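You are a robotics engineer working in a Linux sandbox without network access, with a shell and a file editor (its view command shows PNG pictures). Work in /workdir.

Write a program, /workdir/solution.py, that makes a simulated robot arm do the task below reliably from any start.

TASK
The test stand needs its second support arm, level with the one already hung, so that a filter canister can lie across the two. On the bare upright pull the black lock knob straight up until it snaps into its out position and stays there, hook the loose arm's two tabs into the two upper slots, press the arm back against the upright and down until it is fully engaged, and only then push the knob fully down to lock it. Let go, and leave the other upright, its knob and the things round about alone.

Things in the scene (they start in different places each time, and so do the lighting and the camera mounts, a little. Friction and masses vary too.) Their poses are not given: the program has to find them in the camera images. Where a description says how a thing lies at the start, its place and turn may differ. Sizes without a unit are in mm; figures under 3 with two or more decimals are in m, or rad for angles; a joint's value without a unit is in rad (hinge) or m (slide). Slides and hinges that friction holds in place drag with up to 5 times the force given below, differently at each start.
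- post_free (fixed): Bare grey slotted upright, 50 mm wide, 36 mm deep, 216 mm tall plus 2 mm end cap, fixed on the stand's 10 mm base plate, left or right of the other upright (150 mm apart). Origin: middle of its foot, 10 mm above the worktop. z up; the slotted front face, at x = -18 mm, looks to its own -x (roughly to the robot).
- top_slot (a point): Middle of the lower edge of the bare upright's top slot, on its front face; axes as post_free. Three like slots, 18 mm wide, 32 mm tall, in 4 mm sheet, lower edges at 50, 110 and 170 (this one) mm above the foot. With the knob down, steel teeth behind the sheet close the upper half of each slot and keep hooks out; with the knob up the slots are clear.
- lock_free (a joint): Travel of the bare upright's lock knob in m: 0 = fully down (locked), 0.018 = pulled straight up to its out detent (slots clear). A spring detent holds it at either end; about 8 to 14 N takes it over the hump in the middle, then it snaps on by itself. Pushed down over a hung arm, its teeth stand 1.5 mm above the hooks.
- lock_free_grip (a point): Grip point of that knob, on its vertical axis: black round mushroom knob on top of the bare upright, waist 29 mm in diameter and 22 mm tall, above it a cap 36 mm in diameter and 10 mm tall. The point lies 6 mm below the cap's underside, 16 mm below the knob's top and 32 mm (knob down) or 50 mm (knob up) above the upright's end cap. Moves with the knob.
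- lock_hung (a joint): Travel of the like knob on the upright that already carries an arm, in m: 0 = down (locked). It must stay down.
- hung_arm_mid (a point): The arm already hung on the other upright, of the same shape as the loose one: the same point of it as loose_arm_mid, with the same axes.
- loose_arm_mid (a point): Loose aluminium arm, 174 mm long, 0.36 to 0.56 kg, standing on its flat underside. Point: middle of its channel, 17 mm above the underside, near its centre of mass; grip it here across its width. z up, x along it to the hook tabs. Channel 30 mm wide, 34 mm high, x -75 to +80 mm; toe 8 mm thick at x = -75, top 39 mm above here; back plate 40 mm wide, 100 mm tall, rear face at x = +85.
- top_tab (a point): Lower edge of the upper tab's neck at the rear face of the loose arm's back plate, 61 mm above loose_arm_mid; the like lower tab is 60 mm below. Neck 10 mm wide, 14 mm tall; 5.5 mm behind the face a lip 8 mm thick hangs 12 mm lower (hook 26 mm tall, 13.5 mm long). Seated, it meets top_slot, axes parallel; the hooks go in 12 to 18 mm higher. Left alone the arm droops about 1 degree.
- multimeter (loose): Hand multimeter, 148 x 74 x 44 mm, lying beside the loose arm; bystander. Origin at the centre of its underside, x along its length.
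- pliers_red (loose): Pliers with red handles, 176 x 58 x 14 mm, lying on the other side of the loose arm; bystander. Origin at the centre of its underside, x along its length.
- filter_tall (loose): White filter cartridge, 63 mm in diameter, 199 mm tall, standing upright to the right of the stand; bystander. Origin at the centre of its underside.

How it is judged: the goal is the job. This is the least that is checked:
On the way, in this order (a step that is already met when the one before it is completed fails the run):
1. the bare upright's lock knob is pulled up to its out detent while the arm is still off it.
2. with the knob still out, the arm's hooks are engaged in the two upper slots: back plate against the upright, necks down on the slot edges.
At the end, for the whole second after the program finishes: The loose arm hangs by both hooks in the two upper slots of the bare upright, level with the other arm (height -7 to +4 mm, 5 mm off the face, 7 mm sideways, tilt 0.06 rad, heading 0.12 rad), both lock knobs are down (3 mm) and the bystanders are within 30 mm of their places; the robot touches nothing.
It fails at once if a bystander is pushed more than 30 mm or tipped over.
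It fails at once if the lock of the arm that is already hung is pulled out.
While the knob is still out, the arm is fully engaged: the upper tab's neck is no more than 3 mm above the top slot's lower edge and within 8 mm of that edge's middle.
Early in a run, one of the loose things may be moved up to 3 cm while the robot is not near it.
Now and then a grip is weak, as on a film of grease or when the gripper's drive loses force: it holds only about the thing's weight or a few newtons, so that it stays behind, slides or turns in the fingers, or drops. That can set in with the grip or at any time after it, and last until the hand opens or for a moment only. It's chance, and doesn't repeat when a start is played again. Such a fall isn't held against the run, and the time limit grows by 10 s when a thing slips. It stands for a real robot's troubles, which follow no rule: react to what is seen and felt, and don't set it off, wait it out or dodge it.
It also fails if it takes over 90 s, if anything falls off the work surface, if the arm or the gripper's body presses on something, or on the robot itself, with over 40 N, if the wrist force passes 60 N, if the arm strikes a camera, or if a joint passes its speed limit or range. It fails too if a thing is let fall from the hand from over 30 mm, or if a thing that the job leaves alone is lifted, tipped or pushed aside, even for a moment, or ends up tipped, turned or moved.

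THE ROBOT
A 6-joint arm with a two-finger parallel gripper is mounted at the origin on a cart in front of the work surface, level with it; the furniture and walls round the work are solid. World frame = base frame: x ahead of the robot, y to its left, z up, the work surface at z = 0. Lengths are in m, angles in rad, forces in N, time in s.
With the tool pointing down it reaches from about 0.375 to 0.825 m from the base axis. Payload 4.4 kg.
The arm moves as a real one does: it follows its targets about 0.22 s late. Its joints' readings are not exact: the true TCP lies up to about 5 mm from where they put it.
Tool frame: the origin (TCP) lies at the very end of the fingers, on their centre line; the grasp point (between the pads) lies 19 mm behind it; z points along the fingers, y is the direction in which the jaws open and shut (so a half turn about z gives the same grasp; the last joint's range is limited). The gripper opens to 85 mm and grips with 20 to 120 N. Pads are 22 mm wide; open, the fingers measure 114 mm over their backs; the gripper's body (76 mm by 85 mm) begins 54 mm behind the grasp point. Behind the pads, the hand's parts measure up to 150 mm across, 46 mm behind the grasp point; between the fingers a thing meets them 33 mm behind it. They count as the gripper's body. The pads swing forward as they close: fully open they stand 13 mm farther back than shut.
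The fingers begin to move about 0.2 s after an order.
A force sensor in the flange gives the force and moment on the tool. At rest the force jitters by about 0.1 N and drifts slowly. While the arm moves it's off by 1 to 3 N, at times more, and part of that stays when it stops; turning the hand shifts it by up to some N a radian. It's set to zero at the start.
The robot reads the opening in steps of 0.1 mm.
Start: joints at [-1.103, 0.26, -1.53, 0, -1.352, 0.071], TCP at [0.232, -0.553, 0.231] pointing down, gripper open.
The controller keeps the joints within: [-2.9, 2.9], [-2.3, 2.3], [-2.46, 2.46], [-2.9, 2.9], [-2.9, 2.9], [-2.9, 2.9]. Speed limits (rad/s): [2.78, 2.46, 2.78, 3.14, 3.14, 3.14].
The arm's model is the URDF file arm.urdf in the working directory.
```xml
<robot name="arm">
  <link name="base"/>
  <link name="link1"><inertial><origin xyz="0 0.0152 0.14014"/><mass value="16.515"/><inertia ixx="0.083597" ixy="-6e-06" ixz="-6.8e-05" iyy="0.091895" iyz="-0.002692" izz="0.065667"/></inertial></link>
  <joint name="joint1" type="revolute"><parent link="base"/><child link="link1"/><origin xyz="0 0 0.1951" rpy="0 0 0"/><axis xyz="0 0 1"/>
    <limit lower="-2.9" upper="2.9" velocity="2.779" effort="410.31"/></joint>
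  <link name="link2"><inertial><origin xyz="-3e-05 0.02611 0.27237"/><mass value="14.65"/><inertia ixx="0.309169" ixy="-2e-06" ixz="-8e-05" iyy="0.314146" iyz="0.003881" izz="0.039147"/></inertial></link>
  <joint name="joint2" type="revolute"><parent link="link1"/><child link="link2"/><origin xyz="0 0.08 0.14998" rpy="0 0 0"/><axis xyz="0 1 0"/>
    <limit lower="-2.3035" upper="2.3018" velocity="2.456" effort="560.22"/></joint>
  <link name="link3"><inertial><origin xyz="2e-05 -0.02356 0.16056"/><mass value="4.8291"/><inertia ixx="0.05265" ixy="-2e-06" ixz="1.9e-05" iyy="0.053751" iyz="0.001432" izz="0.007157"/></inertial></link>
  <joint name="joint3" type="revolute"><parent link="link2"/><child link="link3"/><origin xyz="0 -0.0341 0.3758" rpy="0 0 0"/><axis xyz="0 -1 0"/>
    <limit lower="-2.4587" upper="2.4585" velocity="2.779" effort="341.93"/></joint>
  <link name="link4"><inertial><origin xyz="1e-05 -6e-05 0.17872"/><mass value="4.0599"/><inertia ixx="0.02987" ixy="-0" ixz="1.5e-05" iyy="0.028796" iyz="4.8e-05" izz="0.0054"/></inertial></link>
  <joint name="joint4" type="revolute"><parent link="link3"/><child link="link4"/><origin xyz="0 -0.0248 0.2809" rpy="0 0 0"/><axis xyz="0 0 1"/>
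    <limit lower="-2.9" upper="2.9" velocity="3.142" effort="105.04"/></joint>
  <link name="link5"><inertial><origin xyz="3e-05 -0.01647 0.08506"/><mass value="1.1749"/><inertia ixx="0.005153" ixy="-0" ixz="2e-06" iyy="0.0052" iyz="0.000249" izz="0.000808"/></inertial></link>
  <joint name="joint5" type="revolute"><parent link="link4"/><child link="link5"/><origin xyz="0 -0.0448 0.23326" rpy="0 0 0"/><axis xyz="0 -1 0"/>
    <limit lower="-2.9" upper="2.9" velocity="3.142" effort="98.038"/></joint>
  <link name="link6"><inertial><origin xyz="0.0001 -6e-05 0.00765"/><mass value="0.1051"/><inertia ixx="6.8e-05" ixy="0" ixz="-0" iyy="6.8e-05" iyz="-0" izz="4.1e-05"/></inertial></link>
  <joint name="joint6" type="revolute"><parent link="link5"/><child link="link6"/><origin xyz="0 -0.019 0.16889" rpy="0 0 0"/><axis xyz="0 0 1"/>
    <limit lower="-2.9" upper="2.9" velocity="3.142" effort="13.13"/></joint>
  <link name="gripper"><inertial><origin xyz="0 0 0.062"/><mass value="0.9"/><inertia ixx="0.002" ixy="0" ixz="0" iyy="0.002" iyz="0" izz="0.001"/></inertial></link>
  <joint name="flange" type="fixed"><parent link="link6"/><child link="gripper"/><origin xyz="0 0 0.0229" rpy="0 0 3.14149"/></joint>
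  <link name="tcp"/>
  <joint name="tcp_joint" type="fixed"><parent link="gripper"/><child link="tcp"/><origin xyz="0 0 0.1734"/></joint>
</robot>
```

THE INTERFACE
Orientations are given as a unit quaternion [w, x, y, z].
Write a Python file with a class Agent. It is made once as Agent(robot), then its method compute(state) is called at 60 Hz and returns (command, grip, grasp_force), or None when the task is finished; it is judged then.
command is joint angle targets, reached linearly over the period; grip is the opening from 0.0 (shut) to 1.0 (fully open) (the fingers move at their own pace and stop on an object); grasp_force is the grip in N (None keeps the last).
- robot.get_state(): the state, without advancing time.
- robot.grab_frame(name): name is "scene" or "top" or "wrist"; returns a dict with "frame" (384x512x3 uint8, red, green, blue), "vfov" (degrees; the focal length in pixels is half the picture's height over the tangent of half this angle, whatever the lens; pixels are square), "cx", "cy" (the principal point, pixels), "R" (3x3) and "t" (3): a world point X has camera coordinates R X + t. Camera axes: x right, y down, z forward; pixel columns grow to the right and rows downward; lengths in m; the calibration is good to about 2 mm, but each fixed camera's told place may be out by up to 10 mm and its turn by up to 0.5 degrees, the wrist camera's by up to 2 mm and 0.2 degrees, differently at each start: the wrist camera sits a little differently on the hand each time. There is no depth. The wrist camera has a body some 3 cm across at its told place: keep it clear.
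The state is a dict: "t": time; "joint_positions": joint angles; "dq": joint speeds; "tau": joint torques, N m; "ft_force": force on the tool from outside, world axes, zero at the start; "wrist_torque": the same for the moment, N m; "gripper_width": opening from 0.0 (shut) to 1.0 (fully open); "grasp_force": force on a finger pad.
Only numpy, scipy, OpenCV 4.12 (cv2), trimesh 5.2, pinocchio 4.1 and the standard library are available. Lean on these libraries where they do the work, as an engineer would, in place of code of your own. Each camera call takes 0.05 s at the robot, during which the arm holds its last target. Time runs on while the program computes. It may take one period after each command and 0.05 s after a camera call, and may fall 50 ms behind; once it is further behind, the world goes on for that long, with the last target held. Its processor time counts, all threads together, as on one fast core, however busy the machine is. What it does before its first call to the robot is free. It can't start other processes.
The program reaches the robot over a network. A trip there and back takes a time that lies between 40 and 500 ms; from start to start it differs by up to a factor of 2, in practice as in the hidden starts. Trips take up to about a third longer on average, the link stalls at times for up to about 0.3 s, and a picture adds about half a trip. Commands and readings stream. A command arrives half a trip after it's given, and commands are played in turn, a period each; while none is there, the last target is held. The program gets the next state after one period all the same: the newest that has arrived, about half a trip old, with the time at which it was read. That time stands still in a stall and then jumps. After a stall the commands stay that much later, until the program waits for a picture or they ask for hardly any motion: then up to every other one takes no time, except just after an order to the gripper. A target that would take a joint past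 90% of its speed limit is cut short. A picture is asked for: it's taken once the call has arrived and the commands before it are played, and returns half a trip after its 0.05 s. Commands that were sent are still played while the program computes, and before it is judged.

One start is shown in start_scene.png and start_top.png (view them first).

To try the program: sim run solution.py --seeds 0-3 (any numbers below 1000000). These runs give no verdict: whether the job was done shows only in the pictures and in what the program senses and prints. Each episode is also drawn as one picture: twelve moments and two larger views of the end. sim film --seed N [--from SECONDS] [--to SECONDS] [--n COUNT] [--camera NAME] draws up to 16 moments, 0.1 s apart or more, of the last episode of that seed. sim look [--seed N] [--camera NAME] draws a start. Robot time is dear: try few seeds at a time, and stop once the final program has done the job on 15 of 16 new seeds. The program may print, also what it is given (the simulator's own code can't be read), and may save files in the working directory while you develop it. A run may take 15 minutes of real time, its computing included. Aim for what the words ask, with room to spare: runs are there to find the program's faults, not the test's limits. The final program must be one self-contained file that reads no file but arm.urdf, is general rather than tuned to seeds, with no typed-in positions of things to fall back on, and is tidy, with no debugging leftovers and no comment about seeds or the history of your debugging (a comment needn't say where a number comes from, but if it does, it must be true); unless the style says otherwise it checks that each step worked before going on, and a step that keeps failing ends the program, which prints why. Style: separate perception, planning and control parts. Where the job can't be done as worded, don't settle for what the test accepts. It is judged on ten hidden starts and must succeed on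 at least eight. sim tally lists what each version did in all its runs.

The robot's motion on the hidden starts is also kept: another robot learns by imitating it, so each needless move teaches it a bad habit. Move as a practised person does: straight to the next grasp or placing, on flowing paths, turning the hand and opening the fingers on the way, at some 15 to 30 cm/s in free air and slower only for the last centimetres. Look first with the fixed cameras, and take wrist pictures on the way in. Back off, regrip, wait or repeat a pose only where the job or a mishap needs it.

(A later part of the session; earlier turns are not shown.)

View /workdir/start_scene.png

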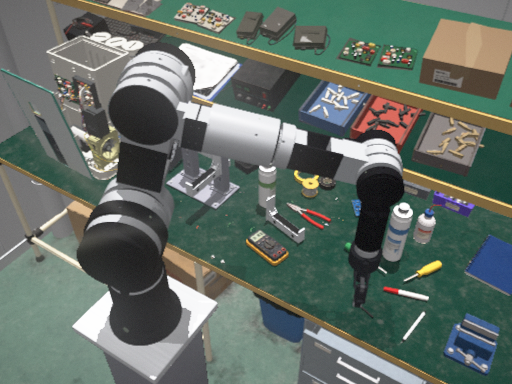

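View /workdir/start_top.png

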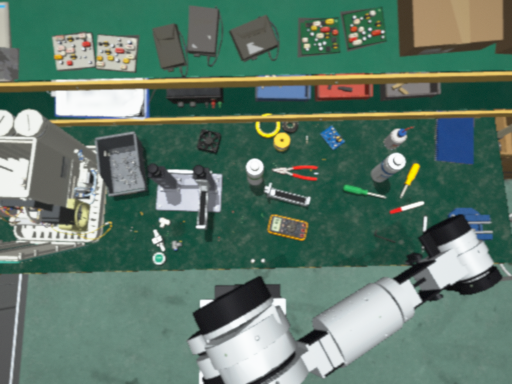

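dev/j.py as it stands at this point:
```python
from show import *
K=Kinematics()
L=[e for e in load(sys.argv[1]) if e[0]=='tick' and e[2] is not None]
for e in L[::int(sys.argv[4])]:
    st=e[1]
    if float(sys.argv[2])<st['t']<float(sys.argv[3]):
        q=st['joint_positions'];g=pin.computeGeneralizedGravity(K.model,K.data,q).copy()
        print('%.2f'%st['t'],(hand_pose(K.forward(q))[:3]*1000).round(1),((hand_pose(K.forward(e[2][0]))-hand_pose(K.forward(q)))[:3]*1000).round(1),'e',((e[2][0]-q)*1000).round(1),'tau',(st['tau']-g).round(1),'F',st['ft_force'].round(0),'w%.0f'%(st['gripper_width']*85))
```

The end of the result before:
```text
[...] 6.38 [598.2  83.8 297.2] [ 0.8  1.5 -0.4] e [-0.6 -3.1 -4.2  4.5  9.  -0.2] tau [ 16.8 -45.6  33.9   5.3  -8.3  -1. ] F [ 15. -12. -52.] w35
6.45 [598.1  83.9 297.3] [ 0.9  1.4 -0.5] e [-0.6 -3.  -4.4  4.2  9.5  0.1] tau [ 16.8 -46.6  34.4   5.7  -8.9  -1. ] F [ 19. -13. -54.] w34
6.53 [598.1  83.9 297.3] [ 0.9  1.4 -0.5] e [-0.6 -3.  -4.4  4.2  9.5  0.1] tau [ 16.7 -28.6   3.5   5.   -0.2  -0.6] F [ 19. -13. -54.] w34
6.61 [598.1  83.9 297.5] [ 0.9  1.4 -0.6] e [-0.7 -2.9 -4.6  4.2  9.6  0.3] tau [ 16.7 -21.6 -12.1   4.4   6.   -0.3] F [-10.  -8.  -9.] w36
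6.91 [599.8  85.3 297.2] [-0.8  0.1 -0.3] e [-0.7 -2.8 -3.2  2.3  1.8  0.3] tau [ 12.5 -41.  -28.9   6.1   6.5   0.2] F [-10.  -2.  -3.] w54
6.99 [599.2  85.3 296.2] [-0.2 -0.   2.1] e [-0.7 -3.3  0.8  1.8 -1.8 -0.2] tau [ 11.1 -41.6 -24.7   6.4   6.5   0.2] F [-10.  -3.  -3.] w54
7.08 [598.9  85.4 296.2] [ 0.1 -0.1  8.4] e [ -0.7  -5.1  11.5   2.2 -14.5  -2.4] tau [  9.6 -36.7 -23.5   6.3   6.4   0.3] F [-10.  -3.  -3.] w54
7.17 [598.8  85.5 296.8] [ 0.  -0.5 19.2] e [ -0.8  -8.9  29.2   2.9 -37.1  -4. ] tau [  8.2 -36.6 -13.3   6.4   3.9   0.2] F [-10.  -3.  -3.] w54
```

```bash
cd /workdir; python dev/j.py 56d72 13.5 18 5;python dev/show.py 56d72 | grep -E "PIC|fit|release|push|grip"
```

View /workdir/pics/m.png

```text
13.51 [460.  113.9 149.9] [ 0.5  0.9 -4.5] e [ 1.  14.4  3.4 -0.5  5.   1.8] tau [ 19.8  12.  -24.6  -6.9   6.6   0.7] F [-10.  -2.  -7.] w29
13.60 [460.5 114.9 150. ] [ 3.1 -0.5 -4.7] e [-5.2 24.2 12.4  2.1  2.8 -2.5] tau [ 18.   44.3 -21.9  -6.8   6.7   0.7] F [-10.  -3.  -7.] w29
13.68 [460.5 115.1 149.5] [ 7.1 -1.5 -4.3] e [-11.7  33.8  22.    3.6   3.9  -9.3] tau [13.4 69.1 -8.4 -6.4  6.7  0.7] F [-10.  -3.  -7.] w29
13.76 [459.8 114.8 147.1] [12.  -2.  -1.9] e [-18.   39.2  31.4   4.9   5.5 -16. ] tau [-9.7 78.6 25.  -4.8  6.8  0.2] F [-9. -3. -7.] w29
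13.85 [459.2 114.2 143.2] [16.7 -2.3  2.1] e [-23.5  38.8  39.    6.3   6.6 -21.5] tau [-34.3  62.7  54.   -2.    7.2  -0.9] F [-11.  -3.  -7.] w29
13.93 [462.1 113.7 142. ] [17.8 -2.6  3.2] e [-25.4  37.1  40.2   7.6   6.9 -22.4] tau [-31.2  41.7  48.4   0.9   7.1  -0.8] F [-11.  -3.  -8.] w29
14.01 [467.9 112.9 142.8] [15.  -2.5  2.5] e [-22.7  31.4  34.1   8.6   6.2 -20.9] tau [-24.2  24.7  33.4   4.8   6.8  -0.7] F [-10.  -3.  -7.] w29
14.08 [473.3 111.9 143.9] [11.6 -1.9  1.3] e [-18.5  25.4  26.8   8.9   5.2 -18.2] tau [-19.9  17.9  25.3   7.1   6.7  -0.7] F [-10.  -3.  -6.] w29
14.18 [478.  111.2 144.4] [ 8.3 -1.5  0.8] e [-13.   18.3  19.    5.7   3.9 -13.9] tau [-17.1  14.1  23.6   5.8   6.8  -0.7] F [-10.  -3.  -7.] w29
14.27 [481.3 110.3 144.5] [ 6.5 -0.9  0.7] e [ -9.3  14.1  14.8   4.1   3.  -10.8] tau [-16.8  14.   25.7   6.    6.8  -0.7] F [-10.  -3.  -7.] w29
14.34 [483.3 109.8 144.6] [ 6.  -0.7  0.6] e [-8.2 13.3 13.8  3.3  2.7 -9.7] tau [-18.2  19.4  28.2   5.9   6.8  -0.7] F [-10.  -3.  -8.] w29
14.43 [485.3 109.5 145. ] [ 5.5 -0.8  0.3] e [-7.4 13.1 12.9  2.7  2.3 -8.5] tau [-20.   29.2  30.2   5.9   6.8  -0.7] F [-10.  -3.  -8.] w29
14.51 [486.9 109.4 145.4] [ 5.3 -0.9 -0.2] e [-7.4 14.  12.9  2.4  2.2 -8.3] tau [-20.9  35.5  30.5   5.9   6.8  -0.7] F [-10.  -3.  -7.] w29
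14.60 [488.8 109.3 145.8] [ 4.9 -1.1 -0.5] e [-7.1 14.  12.2  2.1  2.  -7.8] tau [-21.2  38.2  30.2   5.9   6.8  -0.7] F [-10.  -3.  -7.] w29
14.68 [490.3 109.  145.8] [ 4.9 -1.2 -0.6] e [-7.2 14.1 12.3  2.   2.  -7.9] tau [-21.1  36.7  29.9   5.9   6.8  -0.7] F [-10.  -3.  -8.] w29
14.77 [491.8 108.6 145.6] [ 4.8 -1.1 -0.3] e [-6.9 13.1 11.8  1.8  1.9 -7.5] tau [-21.   33.4  30.1   5.9   6.8  -0.7] F [-10.  -3.  -7.] w29
14.84 [492.5 108.4 145. ] [-0.3  0.1  0.3] e [ 0.9 -1.9 -1.6 -1.2  0.4  1.5] tau [-23.5  30.5  33.6   3.8   7.8  -0.6] F [-24.   1.  -5.] w29
14.93 [493.9 108.1 144.5] [-1.6  0.3  0.5] e [ 2.9 -6.  -5.1 -2.  -0.1  3.6] tau [-15.2   9.1  25.4   3.9   6.5  -0.6] F [-9. -4. -8.] w29
15.02 [494.5 108.1 144.5] [-2.1  0.3 -0.2] e [ 3.2 -6.  -6.7 -2.3  1.3  3.9] tau [ -8.7 -12.9  13.7   2.9   6.2  -0.3] F [-11.  -3.  -8.] w29
15.09 [494.5 108.2 144.5] [-1.9  0.3 -1.4] e [ 2.9 -3.9 -7.3 -2.7  4.   4.4] tau [ -1.9 -31.3   2.2   1.9   6.1   0.3] F [-10.  -3.  -7.] w29
15.18 [494.5 108.1 144.5] [-1.7  0.2 -2.6] e [ 2.7 -1.6 -8.  -3.2  6.9  4.9] tau [  3.6 -42.2 -10.1   0.6   7.    0.9] F [-10.  -3.  -7.] w29
15.27 [494.8 108.3 144.6] [-1.9  0.  -4. ] e [ 2.5  0.8 -8.7 -3.7  8.8  3.5] tau [  9.  -41.4 -24.6  -1.1   7.1   0.7] F [-10.  -3.  -7.] w29
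15.35 [495.5 108.8 144.9] [-2.5 -0.5 -5.5] e [ 2.2  3.6 -8.9 -4.1  8.9  2.9] tau [ 13.5 -32.3 -32.1  -3.    6.7   0.7] F [-9. -3. -7.] w29
15.43 [494.9 108.6 143.8] [-1.7 -0.4 -5.7] e [ 2.   6.1 -7.1 -4.6  9.5  2.6] tau [ 17.6 -23.  -27.5  -5.    6.9   0.7] F [-10.  -3.  -8.] w29
15.51 [494.1 108.4 142.4] [-0.7 -0.2 -5.5] e [ 1.7  8.4 -4.8 -5.1 10.   2.4] tau [ 20.9  -7.5 -22.6  -7.1   6.9   0.7] F [-10.  -3.  -7.] w29
15.60 [493.8 108.2 141.4] [-0.3 -0.  -5.8] e [ 1.5 10.8 -3.  -4.6  9.8  2.2] tau [ 24.5  18.1 -21.1  -7.1   7.    0.7] F [-10.  -4.  -7.] w29
15.68 [494.4 108.2 141.2] [-0.7  0.  -6.9] e [ 1.1 13.1 -2.6 -3.1  9.8  2.1] tau [ 23.1  44.8 -23.   -6.8   6.9   0.7] F [-9. -3. -7.] w29
15.76 [494.8 108.6 140.7] [-0.9 -0.5 -7.6] e [ 0.2 14.3 -2.7 -2.9 10.1  2.1] tau [ 19.7  52.9 -24.9  -6.9   6.9   0.7] F [-9. -3. -7.] w29
15.85 [494.7 108.8 138.8] [-0.7 -0.7 -7. ] e [-0.5 13.  -2.7 -2.4  9.8  2. ] tau [ 19.2  45.3 -25.5  -6.9   6.9   0.7] F [-10.  -3.  -7.] w29
15.93 [495.  108.7 137. ] [-0.8 -0.6 -6.3] e [-0.8 11.2 -2.9 -1.4  9.3  1.9] tau [ 19.1  36.7 -28.6  -5.    5.3   0.7] F [-10.  -2.   3.] w29
16.02 [495.  108.7 134.8] [-0.6 -0.7 -5.5] e [-1.1  8.9 -3.4 -1.2  9.1  1.9] tau [ 17.5  29.  -31.3  -5.4   5.8   0.7] F [-11.  -3.   4.] w29
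16.09 [495.  108.8 133.4] [-0.4 -0.8 -5.2] e [-1.4  8.4 -3.5 -1.4  9.5  2. ] tau [ 16.2  30.2 -30.4  -5.6   6.    0.7] F [-12.  -2.   4.] w29
16.18 [494.9 108.8 131.8] [-0.2 -0.8 -5. ] e [-1.6  8.2 -3.2 -1.5  9.5  2. ] tau [ 14.7  35.2 -29.   -5.8   6.2   0.7] F [-13.  -3.   4.] w29
16.26 [495.  108.8 130.8] [-0.2 -0.9 -5.2] e [-1.7  8.6 -3.2 -1.6  9.8  2. ] tau [ 13.4  38.3 -28.8  -5.7   6.4   0.7] F [-13.  -3.   4.] w29
16.34 [495.2 108.9 129.7] [-0.2 -1.  -5.3] e [-1.9  8.9 -3.3 -1.6  9.9  2. ] tau [ 12.1  39.4 -28.9  -5.7   6.4   0.6] F [-14.  -3.   5.] w29
16.40 [495.3 109.  128.8] [-0.2 -1.1 -5.7] e [-2.1  9.6 -3.5 -1.8 10.8  2.3] tau [ 11.3  39.2 -29.   -5.7   6.4   0.6] F [-13.  -3.   4.] w29
16.52 [495.4 109.1 127.1] [-0.3 -1.2 -4.7] e [-2.3  7.8 -3.  -1.4  8.5  1.8] tau [  9.8  37.  -28.9  -5.7   6.4   0.6] F [-13.  -3.   4.] w29
16.60 [495.4 109.1 125.9] [-0.2 -1.3 -4.7] e [-2.4  7.9 -3.  -1.5  8.9  2. ] tau [  9.1  33.8 -28.4  -5.7   6.4   0.7] F [-13.  -3.   5.] w29
16.68 [495.4 109.2 124.8] [-0.1 -1.3 -5. ] e [-2.6  8.3 -3.2 -1.7  9.7  2.1] tau [  8.3  35.6 -28.6  -5.8   6.6   0.6] F [-14.  -3.   4.] w29
16.77 [495.5 109.2 124. ] [-0.2 -1.4 -5.2] e [-2.6  8.5 -3.5 -1.9 10.1  2.4] tau [  7.3  38.9 -28.6  -5.8   6.7   0.6] F [-14.  -3.   4.] w29
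16.84 [495.7 109.3 123.1] [-0.3 -1.4 -5. ] e [-2.6  7.9 -3.5 -1.7  9.3  2.2] tau [  6.5  40.  -28.7  -5.8   6.7   0.6] F [-14.  -3.   5.] w29
16.93 [495.8 109.3 122. ] [-0.5 -1.5 -4. ] e [-2.6  6.1 -3.  -1.2  6.9  1.6] tau [  6.   38.5 -28.9  -5.7   6.6   0.6] F [-13.  -4.   4.] w29
17.01 [495.7 109.4 120.7] [-0.4 -1.5 -2.7] e [-2.6  3.9 -2.2 -0.9  4.3  1.4] tau [  3.8  34.4 -27.9  -6.2   6.4   0.7] F [-9. -4. -2.] w35
17.09 [495.2 109.3 119.3] [ 0.1 -1.5 -1.3] e [-2.6  1.9 -1.1 -0.9  2.4  0.7] tau [ -1.2  28.9 -26.   -6.9   6.4   0.6] F [-9. -3. -2.] w47
17.18 [494.8 109.2 118.2] [ 0.5 -1.4  0.7] e [-2.6 -1.2  0.3 -0.5 -1.  -0.2] tau [ -6.7  26.1 -25.2  -7.5   6.5   0.8] F [-10.  -3.  -2.] w54
17.26 [494.8 109.2 117.8] [ 0.6 -1.3  6.2] e [ -2.5 -10.1   4.4   2.  -13.5  -3.7] tau [-11.3  27.4 -25.6  -7.7   6.5   0.8] F [-10.  -3.  -2.] w54
17.34 [495. 109. 118.] [ 0.3 -1.1 16.4] e [ -2.3 -26.5  12.5   8.1 -37.7 -10.5] tau [-16.3  23.3 -25.   -6.    6.2   0.9] F [-9. -3. -2.] w54
17.43 [495.  109.  117.9] [ 0.4 -1.1 29.2] e [ -2.2 -45.8  23.5  13.5 -67.3 -18.6] tau [-21.1 -11.4 -17.4  -4.8   1.5   0.6] F [-10.  -3.  -2.] w54
17.52 [494.4 108.6 118.2] [ 1.1 -0.8 44.7] e [  -2.2  -66.7   38.4   19.6 -100.8  -28. ] tau [-25.9 -91.3   9.3  -0.4  -9.5  -0.7] F [-9. -2. -3.] w54
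17.59 [490.7 105.8 119.9] [ 5.5  1.9 63.1] e [  -2.6  -84.9   60.5   26.5 -128.4  -35.2] tau [ -20.9 -124.4   44.9    6.2   -7.2   -0.7] F [-10.  -3.  -5.] w54
17.67 [489.1 104.3 126.9] [ 8.9  3.  78.3] e [  -4.   -92.6   85.    30.2 -155.1  -42.8] tau [ -19.  -118.5   57.4    6.9   -7.5   -0.7] F [-11.  -3.  -4.] w54
17.76 [491.  104.9 143.4] [10.   1.7 84.2] e [  -7.4  -82.6  105.1   29.8 -169.5  -48.6] tau [-20.3 -70.3  45.4   6.6  -8.1  -0.7] F [-10.  -3.  -4.] w54
  PIC 0 top 0.1
     fit [0.624 0.154 0.   ] [ 0.    -0.    -0.226] 0.86 385
     fit [0.624 0.154 0.   ] [ 0.    -0.    -0.226] 0.86 385
     fit [0.624 0.154 0.   ] [ 0.    -0.    -0.223] 0.6 375
     fit [ 0.464 -0.258  0.017] [ 0.    -0.    -1.234] 0.98 356
     fit [ 0.471 -0.277  0.017] [-0.    0.    1.89] 0.66 361
     fit [ 0.572 -0.161  0.017] [ 0.    -0.    -1.096] 0.46 339
  PIC 1 wrist 3.15
     fit [0.614 0.159 0.003] [ 0.002  0.    -0.206] 0.73 225
4.25 pull_knob/grip/until [ 0.599  0.085  0.285 -0.207  0.305] [ 0.5  0.6 -7.6] F [-9.  -3.6 -2.6] M [-0.07  0.53  0.01] w 58.0 g 0 cpu 0
4.75 pull_knob/push [ 0.599  0.084  0.278 -0.206  0.301] [-0.3  1.3 -0.4] F [-40.5 -22.9  20.5] M [-3.98  4.75 -1.83] w 35.0 g 21 cpu 0
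6.34 pull_knob/release/until [ 0.598  0.084  0.297 -0.206  0.296] [ 0.6  1.6 -0. ] F [  2.   -4.8 -24. ] M [ 0.08 -0.43 -0.26] w 34.7 g 24 cpu 0
  PIC 2 top 6.8083
     fit [ 0.464 -0.258  0.017] [ 0.    -0.    -1.234] 0.97 357
     fit [ 0.471 -0.277  0.017] [-0.    0.    1.89] 0.65 361
     fit [ 0.569 -0.156  0.017] [-0.    -0.    -1.083] 0.44 339
  PIC 3 wrist 8.9583
     fit [ 0.46  -0.255  0.014] [ 0.001  0.    -1.224] 0.89 291
10.09 hang_arm/pick/grip/until [ 0.462 -0.259  0.026 -1.224  0.269] [ 0.3 -0.2 -2.9] F [ 0.7 -0.1 -2.5] M [ 0.2   0.08 -0.01] w 54.0 g 0 cpu 0
  PIC 4 wrist 13.35
     fit [0.452 0.111 0.152] [ 0.005 -0.002 -0.213] 0.74 146
     fit [0.45  0.111 0.142] [ 0.001 -0.18  -0.206] 0.41 188
14.42 hang_arm/hook/push [ 0.485  0.11   0.145 -0.212  0.265] [ 5.5 -0.7  0.4] F [-9.6 -3.1 -7.4] M [-0.01  0.78  0.02] w 29.1 g 60 cpu 2
16.49 hang_arm/hook/push [ 0.495  0.109  0.127 -0.21   0.267] [-0.3 -1.2 -4.8] F [-12.6  -3.1   3.3] M [-0.35 -0.14 -0.09] w 29.1 g 61 cpu 0
16.66 hang_arm/release/until [ 0.495  0.109  0.125 -0.21   0.267] [-0.1 -1.3 -5. ] F [-12.9  -2.9   3.4] M [-0.36 -0.16 -0.08] w 29.1 g 61 cpu 0
  PIC 5 wrist 18.0083
     fit [0.499 0.105 0.119] [ 0.002  0.001 -0.197] 0.18 262
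     fit [0.489 0.108 0.098] [ 0.004 -0.157 -0.218] 0.17 229
19.06 press_knob/push [ 0.59   0.086  0.323 -0.214  0.26 ] [  4.4   0.4 -13.2] F [-9.2 -3.5 -3. ] M [-0.07  0.5   0.02] w 0.0 g 0 cpu 1
```

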